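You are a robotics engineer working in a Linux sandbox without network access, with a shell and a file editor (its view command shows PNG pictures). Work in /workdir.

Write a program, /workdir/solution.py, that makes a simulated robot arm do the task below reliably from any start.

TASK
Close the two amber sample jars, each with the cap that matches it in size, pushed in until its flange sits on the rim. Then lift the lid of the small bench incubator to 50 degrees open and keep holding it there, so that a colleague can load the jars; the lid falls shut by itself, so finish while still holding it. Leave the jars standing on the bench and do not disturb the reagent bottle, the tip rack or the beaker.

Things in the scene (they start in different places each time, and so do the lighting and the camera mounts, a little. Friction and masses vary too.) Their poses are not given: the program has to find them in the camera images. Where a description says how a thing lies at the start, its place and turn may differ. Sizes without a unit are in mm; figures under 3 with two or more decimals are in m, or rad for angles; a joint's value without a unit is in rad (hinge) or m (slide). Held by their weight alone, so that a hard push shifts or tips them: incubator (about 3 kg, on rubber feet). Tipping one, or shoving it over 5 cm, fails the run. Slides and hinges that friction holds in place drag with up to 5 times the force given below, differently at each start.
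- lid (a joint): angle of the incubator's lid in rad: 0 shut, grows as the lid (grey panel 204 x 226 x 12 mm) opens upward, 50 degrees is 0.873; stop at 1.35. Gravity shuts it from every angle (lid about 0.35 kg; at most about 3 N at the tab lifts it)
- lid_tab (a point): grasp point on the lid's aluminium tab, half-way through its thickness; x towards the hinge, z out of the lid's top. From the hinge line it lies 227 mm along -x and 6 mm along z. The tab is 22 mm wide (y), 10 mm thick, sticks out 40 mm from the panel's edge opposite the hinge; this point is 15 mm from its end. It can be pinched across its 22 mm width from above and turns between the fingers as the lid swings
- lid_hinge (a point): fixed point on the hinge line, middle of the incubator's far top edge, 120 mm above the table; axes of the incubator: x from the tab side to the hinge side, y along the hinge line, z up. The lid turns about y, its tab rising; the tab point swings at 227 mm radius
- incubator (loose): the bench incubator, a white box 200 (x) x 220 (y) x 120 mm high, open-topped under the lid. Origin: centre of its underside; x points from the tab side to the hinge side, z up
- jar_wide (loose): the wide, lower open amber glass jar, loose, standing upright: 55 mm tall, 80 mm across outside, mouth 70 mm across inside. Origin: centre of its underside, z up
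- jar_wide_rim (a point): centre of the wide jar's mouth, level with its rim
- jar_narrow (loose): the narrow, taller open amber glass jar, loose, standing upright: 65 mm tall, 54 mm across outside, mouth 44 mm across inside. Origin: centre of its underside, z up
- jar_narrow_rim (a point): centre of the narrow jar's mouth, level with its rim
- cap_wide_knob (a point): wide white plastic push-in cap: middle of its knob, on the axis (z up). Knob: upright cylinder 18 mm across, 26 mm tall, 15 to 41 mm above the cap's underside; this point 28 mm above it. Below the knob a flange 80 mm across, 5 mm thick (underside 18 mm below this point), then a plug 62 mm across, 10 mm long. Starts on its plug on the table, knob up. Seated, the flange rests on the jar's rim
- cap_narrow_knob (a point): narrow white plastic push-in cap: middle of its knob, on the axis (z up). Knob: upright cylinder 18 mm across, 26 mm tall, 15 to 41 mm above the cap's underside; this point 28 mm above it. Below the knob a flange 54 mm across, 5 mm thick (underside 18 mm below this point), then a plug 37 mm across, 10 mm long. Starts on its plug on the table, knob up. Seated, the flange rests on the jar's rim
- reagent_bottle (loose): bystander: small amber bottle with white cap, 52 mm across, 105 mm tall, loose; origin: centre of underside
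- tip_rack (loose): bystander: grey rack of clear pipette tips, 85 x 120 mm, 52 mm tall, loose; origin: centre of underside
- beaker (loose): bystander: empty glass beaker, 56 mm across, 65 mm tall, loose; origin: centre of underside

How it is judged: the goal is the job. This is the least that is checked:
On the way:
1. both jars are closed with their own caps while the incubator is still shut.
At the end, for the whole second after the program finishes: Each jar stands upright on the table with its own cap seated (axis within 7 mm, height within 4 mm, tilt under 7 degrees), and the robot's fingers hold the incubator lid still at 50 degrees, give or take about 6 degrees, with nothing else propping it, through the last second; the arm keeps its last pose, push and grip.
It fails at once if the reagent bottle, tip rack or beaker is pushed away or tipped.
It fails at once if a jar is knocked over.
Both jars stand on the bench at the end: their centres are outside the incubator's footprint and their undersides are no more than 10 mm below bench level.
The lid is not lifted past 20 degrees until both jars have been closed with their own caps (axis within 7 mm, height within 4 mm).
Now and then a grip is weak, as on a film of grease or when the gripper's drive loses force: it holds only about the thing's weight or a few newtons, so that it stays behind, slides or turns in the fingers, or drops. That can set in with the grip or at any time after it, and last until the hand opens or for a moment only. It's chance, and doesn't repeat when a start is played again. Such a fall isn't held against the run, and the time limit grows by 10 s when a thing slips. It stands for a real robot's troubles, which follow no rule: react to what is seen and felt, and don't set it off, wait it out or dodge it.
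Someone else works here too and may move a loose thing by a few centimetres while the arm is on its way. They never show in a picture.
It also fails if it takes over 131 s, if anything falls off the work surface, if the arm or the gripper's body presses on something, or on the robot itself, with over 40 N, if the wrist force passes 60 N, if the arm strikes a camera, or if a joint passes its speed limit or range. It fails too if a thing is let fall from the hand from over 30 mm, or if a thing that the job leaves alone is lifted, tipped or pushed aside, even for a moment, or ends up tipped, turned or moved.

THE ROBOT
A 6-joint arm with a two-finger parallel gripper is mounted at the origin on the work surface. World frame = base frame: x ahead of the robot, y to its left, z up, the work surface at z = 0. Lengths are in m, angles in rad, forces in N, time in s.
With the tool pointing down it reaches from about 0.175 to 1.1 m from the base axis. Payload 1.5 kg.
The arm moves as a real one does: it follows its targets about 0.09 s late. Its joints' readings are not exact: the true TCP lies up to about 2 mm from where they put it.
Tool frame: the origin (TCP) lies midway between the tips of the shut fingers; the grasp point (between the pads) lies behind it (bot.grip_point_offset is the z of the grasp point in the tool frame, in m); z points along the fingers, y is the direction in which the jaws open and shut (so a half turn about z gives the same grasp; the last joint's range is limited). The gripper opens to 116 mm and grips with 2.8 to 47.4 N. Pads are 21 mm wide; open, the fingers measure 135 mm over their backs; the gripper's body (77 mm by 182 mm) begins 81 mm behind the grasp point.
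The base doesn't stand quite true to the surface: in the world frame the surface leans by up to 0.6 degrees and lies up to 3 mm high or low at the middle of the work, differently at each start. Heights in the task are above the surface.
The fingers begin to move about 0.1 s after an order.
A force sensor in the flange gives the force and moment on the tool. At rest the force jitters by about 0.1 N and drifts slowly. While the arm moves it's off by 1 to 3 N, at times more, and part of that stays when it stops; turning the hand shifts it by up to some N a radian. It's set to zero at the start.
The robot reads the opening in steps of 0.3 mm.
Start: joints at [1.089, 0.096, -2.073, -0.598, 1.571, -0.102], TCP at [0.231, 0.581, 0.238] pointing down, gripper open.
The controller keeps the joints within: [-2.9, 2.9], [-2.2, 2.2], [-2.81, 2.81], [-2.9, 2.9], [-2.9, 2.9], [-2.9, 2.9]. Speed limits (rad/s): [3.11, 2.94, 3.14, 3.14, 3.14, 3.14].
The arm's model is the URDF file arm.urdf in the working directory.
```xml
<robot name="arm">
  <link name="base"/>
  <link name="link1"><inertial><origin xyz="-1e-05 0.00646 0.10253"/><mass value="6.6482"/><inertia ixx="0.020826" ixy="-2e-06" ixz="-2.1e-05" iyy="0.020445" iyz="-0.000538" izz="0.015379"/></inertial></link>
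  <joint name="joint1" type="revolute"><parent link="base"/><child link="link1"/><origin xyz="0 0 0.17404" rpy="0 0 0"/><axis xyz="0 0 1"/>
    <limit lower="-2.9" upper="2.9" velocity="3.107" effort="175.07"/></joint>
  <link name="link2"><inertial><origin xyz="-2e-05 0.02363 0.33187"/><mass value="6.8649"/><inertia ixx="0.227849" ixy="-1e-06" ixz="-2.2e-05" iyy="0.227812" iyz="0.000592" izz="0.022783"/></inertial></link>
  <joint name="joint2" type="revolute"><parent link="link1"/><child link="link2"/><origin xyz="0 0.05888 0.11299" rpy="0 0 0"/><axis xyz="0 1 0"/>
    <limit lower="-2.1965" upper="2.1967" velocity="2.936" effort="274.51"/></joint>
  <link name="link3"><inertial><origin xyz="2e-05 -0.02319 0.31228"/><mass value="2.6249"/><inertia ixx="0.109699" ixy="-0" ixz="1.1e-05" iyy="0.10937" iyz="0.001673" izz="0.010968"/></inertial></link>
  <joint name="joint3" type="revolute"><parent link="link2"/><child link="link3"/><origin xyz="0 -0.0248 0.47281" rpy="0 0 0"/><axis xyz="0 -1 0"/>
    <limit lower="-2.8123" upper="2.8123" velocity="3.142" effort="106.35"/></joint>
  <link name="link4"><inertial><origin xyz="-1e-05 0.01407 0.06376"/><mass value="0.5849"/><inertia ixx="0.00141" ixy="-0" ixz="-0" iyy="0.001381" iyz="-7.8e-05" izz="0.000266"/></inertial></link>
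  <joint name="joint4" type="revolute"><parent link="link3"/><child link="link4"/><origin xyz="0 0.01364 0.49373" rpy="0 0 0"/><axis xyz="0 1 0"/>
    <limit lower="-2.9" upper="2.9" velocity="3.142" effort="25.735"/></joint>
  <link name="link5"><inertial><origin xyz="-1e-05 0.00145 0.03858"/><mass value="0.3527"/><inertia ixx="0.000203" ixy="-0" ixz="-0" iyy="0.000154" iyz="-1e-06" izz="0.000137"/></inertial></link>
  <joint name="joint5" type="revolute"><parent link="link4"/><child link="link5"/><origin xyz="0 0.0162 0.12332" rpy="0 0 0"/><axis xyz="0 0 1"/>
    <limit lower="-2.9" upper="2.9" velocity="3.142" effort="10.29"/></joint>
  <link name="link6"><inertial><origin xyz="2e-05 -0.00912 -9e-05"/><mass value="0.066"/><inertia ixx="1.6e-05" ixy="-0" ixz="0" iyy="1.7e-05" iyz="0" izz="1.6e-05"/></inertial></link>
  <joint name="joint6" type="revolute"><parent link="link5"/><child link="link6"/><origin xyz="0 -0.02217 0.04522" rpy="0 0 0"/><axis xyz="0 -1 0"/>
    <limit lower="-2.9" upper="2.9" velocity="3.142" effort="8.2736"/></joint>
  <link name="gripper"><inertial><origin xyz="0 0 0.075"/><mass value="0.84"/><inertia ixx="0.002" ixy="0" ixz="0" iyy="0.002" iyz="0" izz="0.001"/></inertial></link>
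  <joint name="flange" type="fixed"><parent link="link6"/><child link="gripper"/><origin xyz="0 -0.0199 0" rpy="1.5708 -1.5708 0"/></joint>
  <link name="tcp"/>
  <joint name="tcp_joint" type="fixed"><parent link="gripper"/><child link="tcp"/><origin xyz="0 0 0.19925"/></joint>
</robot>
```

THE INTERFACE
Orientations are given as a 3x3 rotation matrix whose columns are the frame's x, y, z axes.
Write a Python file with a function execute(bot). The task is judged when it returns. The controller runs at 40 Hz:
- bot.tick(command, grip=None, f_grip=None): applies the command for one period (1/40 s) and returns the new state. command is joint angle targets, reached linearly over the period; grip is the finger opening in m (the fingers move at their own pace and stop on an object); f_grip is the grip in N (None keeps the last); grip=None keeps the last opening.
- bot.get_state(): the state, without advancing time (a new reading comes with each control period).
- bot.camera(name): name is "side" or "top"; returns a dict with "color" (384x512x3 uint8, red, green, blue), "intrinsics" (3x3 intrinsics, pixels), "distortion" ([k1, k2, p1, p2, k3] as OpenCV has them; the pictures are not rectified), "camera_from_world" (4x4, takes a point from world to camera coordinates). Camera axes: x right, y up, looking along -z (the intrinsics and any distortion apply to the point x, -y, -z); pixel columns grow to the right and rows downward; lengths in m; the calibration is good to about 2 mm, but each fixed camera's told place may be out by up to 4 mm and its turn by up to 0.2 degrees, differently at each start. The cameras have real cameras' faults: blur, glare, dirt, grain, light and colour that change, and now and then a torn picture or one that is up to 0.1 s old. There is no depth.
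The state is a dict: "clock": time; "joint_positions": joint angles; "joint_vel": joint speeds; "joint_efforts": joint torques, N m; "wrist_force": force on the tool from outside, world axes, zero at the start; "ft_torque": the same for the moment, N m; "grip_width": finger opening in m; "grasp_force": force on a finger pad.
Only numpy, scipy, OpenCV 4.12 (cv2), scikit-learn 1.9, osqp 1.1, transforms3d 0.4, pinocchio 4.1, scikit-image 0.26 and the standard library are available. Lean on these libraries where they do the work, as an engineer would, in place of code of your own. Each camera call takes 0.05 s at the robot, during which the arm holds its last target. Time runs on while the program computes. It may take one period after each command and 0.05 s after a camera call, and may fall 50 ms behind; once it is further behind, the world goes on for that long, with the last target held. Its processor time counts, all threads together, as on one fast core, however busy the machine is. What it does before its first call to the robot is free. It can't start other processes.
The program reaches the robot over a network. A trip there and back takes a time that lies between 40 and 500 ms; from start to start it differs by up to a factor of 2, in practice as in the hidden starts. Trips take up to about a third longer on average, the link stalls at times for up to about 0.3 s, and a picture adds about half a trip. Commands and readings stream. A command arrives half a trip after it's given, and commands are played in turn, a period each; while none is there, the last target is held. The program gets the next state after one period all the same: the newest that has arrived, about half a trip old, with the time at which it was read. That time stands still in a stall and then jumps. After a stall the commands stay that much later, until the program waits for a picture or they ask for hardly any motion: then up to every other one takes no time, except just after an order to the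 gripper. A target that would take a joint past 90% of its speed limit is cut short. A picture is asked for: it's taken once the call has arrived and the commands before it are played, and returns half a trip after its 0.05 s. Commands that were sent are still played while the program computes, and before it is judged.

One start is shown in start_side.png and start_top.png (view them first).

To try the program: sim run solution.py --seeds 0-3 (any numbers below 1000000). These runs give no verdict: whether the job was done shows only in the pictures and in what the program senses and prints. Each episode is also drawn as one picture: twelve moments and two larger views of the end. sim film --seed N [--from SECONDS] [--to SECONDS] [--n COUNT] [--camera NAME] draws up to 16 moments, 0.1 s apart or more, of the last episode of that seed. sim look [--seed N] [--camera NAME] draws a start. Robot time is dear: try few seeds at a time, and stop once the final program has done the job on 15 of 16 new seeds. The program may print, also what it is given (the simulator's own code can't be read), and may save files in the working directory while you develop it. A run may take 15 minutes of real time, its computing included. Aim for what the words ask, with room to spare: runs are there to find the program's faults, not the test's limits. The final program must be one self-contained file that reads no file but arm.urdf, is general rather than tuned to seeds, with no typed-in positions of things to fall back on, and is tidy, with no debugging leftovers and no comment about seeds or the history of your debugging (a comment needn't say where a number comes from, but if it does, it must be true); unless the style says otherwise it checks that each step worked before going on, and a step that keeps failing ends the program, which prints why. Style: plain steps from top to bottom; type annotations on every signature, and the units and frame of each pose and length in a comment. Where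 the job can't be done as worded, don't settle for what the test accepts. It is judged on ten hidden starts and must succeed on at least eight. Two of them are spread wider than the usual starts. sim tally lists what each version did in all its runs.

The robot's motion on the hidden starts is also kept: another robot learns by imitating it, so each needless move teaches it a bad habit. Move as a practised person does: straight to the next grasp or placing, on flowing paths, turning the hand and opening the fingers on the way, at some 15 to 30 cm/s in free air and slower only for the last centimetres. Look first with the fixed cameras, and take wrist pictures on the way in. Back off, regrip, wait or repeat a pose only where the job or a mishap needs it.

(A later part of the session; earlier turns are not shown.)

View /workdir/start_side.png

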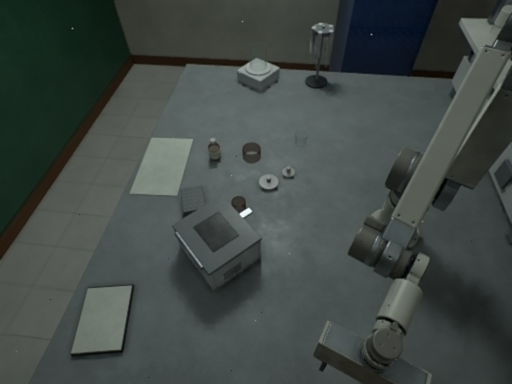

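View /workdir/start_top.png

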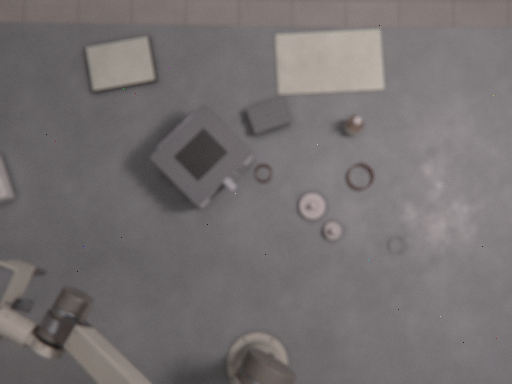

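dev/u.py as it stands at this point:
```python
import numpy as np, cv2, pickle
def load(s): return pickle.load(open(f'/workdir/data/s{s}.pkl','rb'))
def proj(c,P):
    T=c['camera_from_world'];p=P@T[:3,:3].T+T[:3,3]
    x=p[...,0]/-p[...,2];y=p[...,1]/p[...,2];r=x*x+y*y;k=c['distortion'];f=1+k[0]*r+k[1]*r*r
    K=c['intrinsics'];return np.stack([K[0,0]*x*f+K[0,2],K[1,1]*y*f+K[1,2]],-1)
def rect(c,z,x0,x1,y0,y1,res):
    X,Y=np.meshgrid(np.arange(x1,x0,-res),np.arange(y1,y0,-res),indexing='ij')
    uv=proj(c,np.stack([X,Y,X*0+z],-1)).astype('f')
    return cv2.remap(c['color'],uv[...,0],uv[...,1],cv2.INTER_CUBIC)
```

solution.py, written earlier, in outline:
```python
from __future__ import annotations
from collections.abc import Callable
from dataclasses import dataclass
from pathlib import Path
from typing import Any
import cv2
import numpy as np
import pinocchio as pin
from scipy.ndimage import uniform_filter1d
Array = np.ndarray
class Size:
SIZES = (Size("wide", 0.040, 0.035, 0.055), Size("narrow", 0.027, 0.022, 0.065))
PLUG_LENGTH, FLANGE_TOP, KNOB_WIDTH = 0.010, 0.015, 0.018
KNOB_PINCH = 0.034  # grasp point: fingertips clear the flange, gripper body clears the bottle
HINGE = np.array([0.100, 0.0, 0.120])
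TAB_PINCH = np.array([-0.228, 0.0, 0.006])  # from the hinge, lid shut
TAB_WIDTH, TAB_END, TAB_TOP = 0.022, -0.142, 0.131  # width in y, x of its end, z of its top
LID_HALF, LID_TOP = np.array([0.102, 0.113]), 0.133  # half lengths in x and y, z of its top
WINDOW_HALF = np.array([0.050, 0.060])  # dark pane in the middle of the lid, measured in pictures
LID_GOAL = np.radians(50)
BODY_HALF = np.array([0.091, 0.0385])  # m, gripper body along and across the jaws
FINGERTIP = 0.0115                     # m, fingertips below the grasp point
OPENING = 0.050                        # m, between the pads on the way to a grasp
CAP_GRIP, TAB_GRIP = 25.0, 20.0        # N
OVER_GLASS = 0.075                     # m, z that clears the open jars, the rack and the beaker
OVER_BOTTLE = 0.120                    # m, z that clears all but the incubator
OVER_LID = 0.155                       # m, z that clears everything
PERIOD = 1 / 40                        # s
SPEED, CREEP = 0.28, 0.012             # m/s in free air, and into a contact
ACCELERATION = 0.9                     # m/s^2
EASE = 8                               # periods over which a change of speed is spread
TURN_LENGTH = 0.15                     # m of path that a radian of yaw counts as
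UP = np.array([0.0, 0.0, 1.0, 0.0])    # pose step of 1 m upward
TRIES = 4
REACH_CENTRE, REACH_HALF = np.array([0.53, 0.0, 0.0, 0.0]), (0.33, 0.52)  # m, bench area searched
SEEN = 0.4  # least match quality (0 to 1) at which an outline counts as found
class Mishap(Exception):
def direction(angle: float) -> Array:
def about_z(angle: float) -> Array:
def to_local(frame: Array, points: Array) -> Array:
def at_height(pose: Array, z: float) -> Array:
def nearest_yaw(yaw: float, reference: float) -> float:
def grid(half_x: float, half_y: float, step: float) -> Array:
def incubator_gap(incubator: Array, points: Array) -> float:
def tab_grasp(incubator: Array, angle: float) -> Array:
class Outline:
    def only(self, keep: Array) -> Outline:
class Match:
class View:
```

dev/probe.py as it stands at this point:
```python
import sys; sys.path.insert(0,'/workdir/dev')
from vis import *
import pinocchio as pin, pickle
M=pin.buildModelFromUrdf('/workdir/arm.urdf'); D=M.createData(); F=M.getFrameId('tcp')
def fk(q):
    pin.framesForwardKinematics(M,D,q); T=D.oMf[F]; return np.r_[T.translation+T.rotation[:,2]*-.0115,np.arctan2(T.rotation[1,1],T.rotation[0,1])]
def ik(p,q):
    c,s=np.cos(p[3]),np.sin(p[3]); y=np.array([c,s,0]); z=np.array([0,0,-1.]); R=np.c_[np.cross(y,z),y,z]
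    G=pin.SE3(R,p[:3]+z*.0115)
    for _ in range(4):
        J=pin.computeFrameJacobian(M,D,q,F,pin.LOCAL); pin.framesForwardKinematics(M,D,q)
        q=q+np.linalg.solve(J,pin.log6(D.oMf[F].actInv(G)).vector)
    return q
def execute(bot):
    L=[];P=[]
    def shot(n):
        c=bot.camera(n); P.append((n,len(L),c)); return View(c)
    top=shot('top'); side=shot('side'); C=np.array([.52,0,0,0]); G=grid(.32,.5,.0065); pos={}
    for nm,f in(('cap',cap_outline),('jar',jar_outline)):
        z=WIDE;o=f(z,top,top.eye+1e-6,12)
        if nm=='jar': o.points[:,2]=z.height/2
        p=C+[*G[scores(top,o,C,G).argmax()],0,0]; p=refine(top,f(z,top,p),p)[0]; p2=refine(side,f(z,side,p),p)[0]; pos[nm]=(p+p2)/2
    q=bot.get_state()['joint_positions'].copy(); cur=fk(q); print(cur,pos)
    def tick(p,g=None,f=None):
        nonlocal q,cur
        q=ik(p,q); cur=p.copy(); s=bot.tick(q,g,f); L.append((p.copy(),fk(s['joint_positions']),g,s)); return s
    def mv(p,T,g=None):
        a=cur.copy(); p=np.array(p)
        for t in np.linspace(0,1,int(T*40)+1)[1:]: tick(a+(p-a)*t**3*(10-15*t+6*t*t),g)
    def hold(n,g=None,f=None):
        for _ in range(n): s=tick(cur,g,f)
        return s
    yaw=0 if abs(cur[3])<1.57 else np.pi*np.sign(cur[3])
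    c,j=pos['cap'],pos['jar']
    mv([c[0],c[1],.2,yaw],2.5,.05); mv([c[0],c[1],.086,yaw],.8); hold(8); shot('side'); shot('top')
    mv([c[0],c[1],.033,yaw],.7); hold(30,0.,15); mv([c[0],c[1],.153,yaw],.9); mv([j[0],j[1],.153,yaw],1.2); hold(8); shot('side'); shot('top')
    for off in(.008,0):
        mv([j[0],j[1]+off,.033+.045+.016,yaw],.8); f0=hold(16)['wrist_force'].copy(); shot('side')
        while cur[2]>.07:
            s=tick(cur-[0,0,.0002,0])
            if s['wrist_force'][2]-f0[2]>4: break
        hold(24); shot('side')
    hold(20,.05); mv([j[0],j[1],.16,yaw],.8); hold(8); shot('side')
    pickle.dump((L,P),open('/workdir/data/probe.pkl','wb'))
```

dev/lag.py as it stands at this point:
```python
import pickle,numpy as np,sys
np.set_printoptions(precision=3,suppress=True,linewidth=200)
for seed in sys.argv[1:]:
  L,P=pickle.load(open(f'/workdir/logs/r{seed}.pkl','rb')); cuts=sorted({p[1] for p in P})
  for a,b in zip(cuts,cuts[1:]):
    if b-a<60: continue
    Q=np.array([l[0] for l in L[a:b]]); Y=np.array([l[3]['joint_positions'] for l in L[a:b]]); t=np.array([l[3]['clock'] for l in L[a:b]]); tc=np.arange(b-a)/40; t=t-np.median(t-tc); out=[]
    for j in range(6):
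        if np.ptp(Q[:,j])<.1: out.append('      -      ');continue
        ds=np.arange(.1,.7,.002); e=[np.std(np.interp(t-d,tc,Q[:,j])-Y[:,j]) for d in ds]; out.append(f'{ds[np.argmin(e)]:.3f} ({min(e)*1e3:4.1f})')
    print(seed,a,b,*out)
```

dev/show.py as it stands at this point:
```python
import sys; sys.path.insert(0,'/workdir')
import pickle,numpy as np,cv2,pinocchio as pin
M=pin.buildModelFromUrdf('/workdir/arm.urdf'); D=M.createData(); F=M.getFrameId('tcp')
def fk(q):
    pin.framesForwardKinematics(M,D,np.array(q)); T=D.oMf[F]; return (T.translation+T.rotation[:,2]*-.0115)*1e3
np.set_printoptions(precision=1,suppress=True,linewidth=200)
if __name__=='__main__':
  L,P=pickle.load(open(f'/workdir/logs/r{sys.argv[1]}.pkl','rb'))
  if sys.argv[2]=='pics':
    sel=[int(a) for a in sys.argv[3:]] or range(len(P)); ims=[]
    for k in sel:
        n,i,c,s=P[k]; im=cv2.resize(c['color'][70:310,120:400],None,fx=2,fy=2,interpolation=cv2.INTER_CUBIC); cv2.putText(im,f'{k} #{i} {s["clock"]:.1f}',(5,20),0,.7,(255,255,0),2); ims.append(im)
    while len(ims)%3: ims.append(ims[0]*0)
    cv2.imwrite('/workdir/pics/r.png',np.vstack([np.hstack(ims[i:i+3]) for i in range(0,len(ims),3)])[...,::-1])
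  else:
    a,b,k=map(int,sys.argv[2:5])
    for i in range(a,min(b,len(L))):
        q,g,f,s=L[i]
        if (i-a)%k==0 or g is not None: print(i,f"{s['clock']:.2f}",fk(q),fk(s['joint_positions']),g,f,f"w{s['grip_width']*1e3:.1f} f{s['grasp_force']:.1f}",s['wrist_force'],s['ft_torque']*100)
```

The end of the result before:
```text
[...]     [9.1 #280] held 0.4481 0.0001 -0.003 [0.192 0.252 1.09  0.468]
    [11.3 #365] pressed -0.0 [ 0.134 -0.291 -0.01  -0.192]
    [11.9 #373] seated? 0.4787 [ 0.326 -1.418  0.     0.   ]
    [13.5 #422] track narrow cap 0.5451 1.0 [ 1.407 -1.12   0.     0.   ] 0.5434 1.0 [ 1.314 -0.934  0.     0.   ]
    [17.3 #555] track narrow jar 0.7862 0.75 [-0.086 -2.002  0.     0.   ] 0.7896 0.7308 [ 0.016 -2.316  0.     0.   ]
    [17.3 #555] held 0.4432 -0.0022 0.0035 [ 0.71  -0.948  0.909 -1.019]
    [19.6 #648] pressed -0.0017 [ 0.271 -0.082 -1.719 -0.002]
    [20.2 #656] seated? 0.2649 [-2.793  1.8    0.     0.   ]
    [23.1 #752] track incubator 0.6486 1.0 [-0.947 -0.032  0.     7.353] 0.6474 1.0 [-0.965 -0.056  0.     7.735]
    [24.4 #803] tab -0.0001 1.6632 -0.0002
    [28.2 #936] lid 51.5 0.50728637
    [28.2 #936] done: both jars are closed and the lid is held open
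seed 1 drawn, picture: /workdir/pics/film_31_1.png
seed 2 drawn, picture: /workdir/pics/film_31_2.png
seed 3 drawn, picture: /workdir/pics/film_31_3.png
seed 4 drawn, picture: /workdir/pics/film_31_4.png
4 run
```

```bash
cd /workdir; python dev/show.py 1 320 395 4; echo; python dev/show.py 1 470 520 4; echo; python dev/show.py 2 650 700 3; cat > dev/crops.py <<'E'
import sys; sys.path.insert(0,'/workdir/dev')
from show import *; from u import proj
T=[]
for a in sys.argv[1:]:
    seed,ks=a.split(':'); L,P=pickle.load(open(f'/workdir/logs/r{seed}.pkl','rb'))
    for k in (map(int,ks.split(',')) if ks else range(2,len(P))):
        n,i,c,s=P[k]; u=np.round(proj(c,fk(s['joint_positions'])/1e3-[0,0,.04])).astype(int); r=22
        im=cv2.resize(c['color'][u[1]-r:u[1]+r,u[0]-r:u[0]+r],None,fx=6,fy=6,interpolation=cv2.INTER_CUBIC); im=cv2.normalize(im,None,0,255,cv2.NORM_MINMAX); cv2.putText(im,f's{seed} {k} #{i}',(5,20),0,.6,(255,255,0),1); T.append(im)
while len(T)%7: T.append(T[0]*0)
cv2.imwrite('/workdir/pics/r.png',np.vstack([np.hstack(T[i:i+7]) for i in range(0,len(T),7)])[...,::-1])
E
python dev/crops.py 1:2,3,4,5,6,7,8 2:2,3,4,5,6,7,8 3:2,3,4,5,6,7,8 4:2,3,4,5,6,7,8
cat > dev/t3.py <<'E'
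import sys; sys.path.insert(0,'/workdir')
from solution import *; from u import load
np.set_printoptions(precision=2,suppress=True,linewidth=200)
class B:
    def __init__(s,d,i): s.d,s.i=d,i
    def camera(s,n): return s.d[n][s.i]
R={}
for s in range(23):
    sc=Scene(B(load(s),0)); sc.survey(); v=sc.look('side')
    for size in SIZES:
      for nm,f,p in(('jar',jar_outline,sc.jar[size]),('cap',cap_outline,sc.cap[size])):
        o=f(size,v,p); m=v.refine(o,p); _,px,n=v.project(o,m.pose); st=np.linspace(-2.5,2.5,101)
        g=(cv2.remap(v.gradient[o.cue],(px[:,None]+st[:,None]*n[:,None]).astype('f'),None,cv2.INTER_CUBIC)*n[:,None]).sum(2)
        R.setdefault((nm,size.name),[]).append(st[g.argmax(1)])
for k in R: print(k,np.median(R[k],0))
E
cd dev; python t3.py
```

View /workdir/pics/r.png

```text
320 10.10 [ 642.4 -270.7   85. ] [ 643.7 -271.1   90.4] None None w17.2 f25.0 [ 1.6  1.8 -0.6] [ 1.7  1.4 -1. ]
324 10.20 [ 642.4 -270.7   83.8] [ 642.9 -270.7   88.3] None None w17.2 f25.0 [ 1.9  1.8 -0.2] [ 2.7  0.6 -4. ]
328 10.30 [ 642.4 -270.7   82.6] [ 642.7 -270.6   86.7] None None w17.2 f25.0 [ 1.8  1.5 -0.6] [ 1.9  0.3 -2.5]
332 10.40 [ 642.4 -270.7   81.4] [ 642.6 -270.5   85.5] None None w17.2 f25.0 [ 1.7  1.8 -0.5] [ 2.9  0.9 -3.2]
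336 10.50 [ 642.4 -270.7   80.2] [ 642.6 -270.5   84.3] None None w17.2 f25.0 [ 1.8  2.  -0.2] [ 3.3  0.7 -2.4]
340 10.60 [ 642.4 -270.7   79. ] [ 642.5 -270.5   83. ] None None w17.2 f25.0 [ 2.   1.9 -0.6] [ 3.2  0.7 -1.7]
344 10.70 [ 642.4 -270.7   77.8] [ 642.9 -270.7   82.3] None None w17.2 f25.1 [0.8 2.5 5.2] [12.1 35.4 -3.5]
348 10.80 [ 642.4 -270.7   77.8] [ 643.6 -271.    82.2] None None w17.2 f25.1 [-0.9  3.1 11.9] [21.5 68.2 -2.7]
352 10.90 [ 642.4 -270.7   77.8] [ 644.3 -271.4   82.1] None None w17.2 f25.2 [-1.5  3.8 17.8] [30.2 91.9 -3.7]
356 11.00 [ 642.4 -270.7   77.8] [ 645.  -271.8   82.1] None None w17.2 f25.3 [-2.4  3.9 22.6] [ 35.5 108.2  -3.8]
360 11.10 [ 642.4 -270.7   78.9] [ 645.2 -271.9   82.1] None None w17.2 f25.3 [-2.4  4.3 23.2] [ 35.9 108.5  -4. ]
364 11.20 [ 642.4 -270.7   85. ] [ 645.2 -271.9   82. ] None None w17.2 f25.3 [-2.3  4.3 23.1] [ 35.  109.5  -4.5]
368 11.30 [ 642.4 -270.7   98.5] [ 645.2 -271.9   82. ] None None w17.2 f25.3 [-2.5  4.4 23. ] [ 34.9 109.6  -3.7]
372 11.40 [ 642.4 -270.7  113.2] [ 645.2 -272.    82.1] None None w17.2 f25.3 [-2.4  4.4 23.3] [ 36.  109.8  -2.4]
376 11.49 [ 642.4 -270.7  121.2] [ 644.9 -271.7   82.3] None None w17.2 f25.1 [3.4 0.9 6.7] [-20.  -12.6  -0.2]
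380 11.60 [ 642.4 -270.7  123.1] [ 640.9 -269.6   86.9] None None w17.2 f25.0 [ 0.6  2.1 -2.7] [ 2.7  3.1 -1.6]
384 11.70 [ 642.4 -270.7  123.1] [ 639.7 -268.9  102.1] None None w17.2 f25.0 [ 0.9  1.7 -1.7] [ 1.6  0.9 -0.9]
388 11.80 [ 642.4 -270.7  123.1] [ 639.7 -269.   116.5] None None w17.2 f25.0 [ 1.2  2.  -0.2] [ 1.4  1.1 -0.3]
392 12.32 [ 642.5 -270.7  122.7] [ 642.5 -270.5  124.3] None None w17.2 f25.0 [ 1.3  1.7 -0.8] [ 0.8  0.4 -3. ]

470 14.27 [ 644.  -271.3   82.9] [ 644.  -271.2   85.8] None None w17.2 f25.0 [ 1.5  1.8 -0.4] [ 2.2 -0.2 -2.2]
474 14.37 [ 644.  -271.3   82.3] [ 644.  -271.3   84.6] None None w17.2 f25.0 [ 1.   1.9 -0.5] [ 2.6  0.9 -1.6]
478 14.47 [ 644.  -271.3   81.7] [ 643.9 -271.2   83.5] None None w17.2 f25.0 [ 1.   2.2 -0.9] [ 1.7 -0.1 -1.3]
482 14.57 [ 644.  -271.3   81.1] [ 644.  -271.2   83. ] None None w17.2 f25.0 [ 0.9  1.9 -0.6] [ 1.4  0.5 -2.2]
486 14.67 [ 644.  -271.3   80.5] [ 644.1 -271.3   82.6] None None w17.2 f25.0 [1.  2.  1.2] [ 1.6 16.5 -1.5]
490 14.77 [ 644.  -271.3   79.9] [ 644.3 -271.5   82.4] None None w17.2 f25.1 [0.8 2.5 3.6] [10.4 29.3 -3. ]
493 14.84 [ 644.  -271.3   79.6] [ 644.5 -271.5   82.2] 0.05 25.0 w17.2 f25.1 [0.1 2.9 7.1] [16.3 47.  -2.7]
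494 14.87 [ 644.  -271.3   79.6] [ 644.6 -271.6   82.2] None None w17.2 f25.1 [-0.4  2.9  7.7] [15.9 52.9 -2.5]
498 14.97 [ 644.  -271.3   79.6] [ 645.  -271.8   82.2] None None w17.2 f25.1 [-0.9  3.1 10.6] [19.1 63.6 -2. ]
501 15.46 [ 644.  -271.3   79.6] [ 644.7 -271.6   79.9] 0.05 25.0 w47.7 f0.0 [1.5 1.6 0.3] [-0.6  1.6 -2.5]
502 15.48 [ 644.  -271.3   79.8] [ 644.7 -271.6   79.9] None None w48.7 f0.0 [1.5 1.7 0.1] [ 3.4  1.3 -2. ]
506 15.58 [ 644.  -271.3   82.8] [ 644.6 -271.6   79.8] None None w49.9 f0.0 [1.2 1.3 0.1] [-0.3  0.8 -2.8]
510 15.68 [ 643.5 -270.4   92.7] [ 644.3 -271.4   79.5] None None w49.9 f0.0 [ 1.3  1.8 -0. ] [ 0.8 -1.  -2.7]
514 15.78 [ 641.  -265.4  108.9] [ 644.1 -271.3   79.4] None None w49.9 f0.0 [ 1.1  1.7 -0.2] [ 0.8 -0.7 -0.8]
518 15.88 [ 634.4 -252.7  123.3] [ 643.2 -270.8   78.7] None None w49.9 f0.0 [ 1.2  1.6 -0.1] [ 2.  -1.4 -1.6]

650 21.27 [559.3  23.2  92.6] [559.6  23.1  97.5] None None w17.2 f25.0 [-0.2  1.2  0.1] [ 7.   2.8 -0.1]
653 21.36 [559.3  23.2  91.7] [559.5  23.1  96.3] None None w17.2 f25.0 [-0.1  0.8  0.4] [7.1 2.8 0. ]
656 21.43 [559.3  23.2  90.8] [559.4  23.1  95.4] None None w17.2 f25.0 [ 0.4  0.7 -0.4] [6.7 3.9 1. ]
659 21.51 [559.3  23.2  89.9] [559.2  23.1  94.8] None None w17.2 f25.0 [ 0.2  0.6 -0.2] [ 4.6  1.4 -0.6]
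662 21.59 [559.3  23.2  89. ] [559.4  23.1  94.6] None None w17.2 f25.0 [0.  0.5 0.1] [6.  3.6 0. ]
665 21.66 [559.3  23.2  88.4] [559.5  23.1  94.1] None None w17.2 f25.0 [0.1 0.5 0.4] [ 5.   3.6 -0.4]
668 21.73 [559.3  23.2  87.5] [559.5  23.1  93.2] None None w17.2 f25.0 [0.1 0.5 0.2] [ 4.2  3.6 -1.5]
671 21.81 [559.3  23.2  86.8] [559.4  23.1  92.1] None None w17.2 f25.0 [ 0.2  0.4 -0.2] [3.9 0.1 0.2]
674 21.89 [559.3  23.2  86.3] [559.4  23.1  91. ] None None w17.2 f25.0 [ 0.6 -0.   0.2] [4.2 2.7 0.4]
677 21.97 [559.3  23.2  85.9] [559.5  23.1  90.2] None None w17.2 f25.0 [-0.9  0.   4.8] [ 5.1 26.7 -0.7]
679 22.01 [559.3  23.2  85.7] [560.   23.1  90.2] 0.05 25.0 w17.2 f25.0 [-0.9 -0.2  7.8] [-2.1 38.9  0.7]
680 22.04 [559.3  23.2  85.7] [560.3  23.   90.2] None None w17.2 f25.0 [-1.8 -0.  10.5] [-3.7 49.2 -1.1]
683 22.11 [559.3  23.2  85.7] [560.9  23.   90.1] None None w17.2 f25.1 [-2.1  0.2 13.9] [-5.2 62.8  0.5]
686 22.18 [559.3  23.2  85.7] [561.5  22.9  90.1] None None w17.2 f25.1 [-3.1  0.7 18.1] [-7.2 76.6  0.9]
687 22.84 [559.3  23.2  85.8] [559.8  23.1  85.9] 0.05 25.0 w49.3 f0.0 [0.3 0.3 0.3] [-0.4 -0.5  0.1]
689 22.89 [559.3  23.2  86.3] [559.7  23.1  85.8] None None w49.9 f0.0 [0.2 0.  0.5] [-0.7  0.5  0.4]
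692 22.97 [559.3  23.2  89. ] [559.6  23.1  85.7] None None w49.9 f0.0 [0.3 0.3 0.4] [-0.5  1.5  1. ]
695 23.04 [559.3  23.2  95.7] [559.4  23.1  85.5] None None w49.9 f0.0 [0.3 0.5 0.4] [0.6 0.4 1.6]
698 23.12 [559.3  23.2 107.5] [559.4  23.1  85.5] None None w49.9 f0.0 [0.1 0.3 0.6] [0.7 0.2 1.1]
('jar', 'wide') [0.3  0.4  0.45 0.45 0.5  0.5  0.5  0.5  0.45 0.45 0.45 0.5  0.5  0.5  0.5  0.45 0.45 0.4  0.4  0.3  0.1  0.   0.05 0.05 0.05 0.1  0.25 0.4  0.5  0.5  0.55 0.55 0.5  0.55 0.5  0.5  0.5  0.45 0.5
 0.55 0.55 0.55 0.5  0.45 0.4  0.25 0.1  0.05 0.05 0.05 0.05 0.1 ]
('cap', 'wide') [0.15 0.15 0.15 0.15 0.15 0.1  0.1  0.15 0.15 0.15 0.1  0.1  0.1  0.15 0.15 0.15 0.15 0.15 0.15 0.15 0.15 0.2  0.15 0.2  0.2  0.15 0.15 0.1  0.05 0.1  0.1  0.1  0.05 0.15 0.15 0.2  0.2  0.2  0.15
 0.15]
('jar', 'narrow') [0.35 0.4  0.5  0.5  0.5  0.5  0.5  0.55 0.55 0.55 0.55 0.55 0.55 0.5  0.55 0.5  0.5  0.5  0.45 0.35 0.1  0.1  0.2  0.2  0.1  0.1  0.3  0.45 0.5  0.55 0.55 0.55 0.55 0.5  0.5  0.5  0.5  0.5  0.5
 0.55 0.55 0.55 0.55 0.5  0.45 0.3  0.1  0.1  0.2  0.2  0.05 0.1 ]
('cap', 'narrow') [ 0.25  0.3   0.3   0.3   0.25  0.2   0.1  -0.2  -0.6  -0.8  -0.8  -0.65 -0.25  0.05  0.15  0.25  0.25  0.2   0.2   0.2   0.2   0.2   0.25  0.2   0.2   0.15  0.05  0.    0.05  0.   -0.05 -0.05 -0.05
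  0.    0.1   0.15  0.2   0.25  0.2   0.2 ]
```

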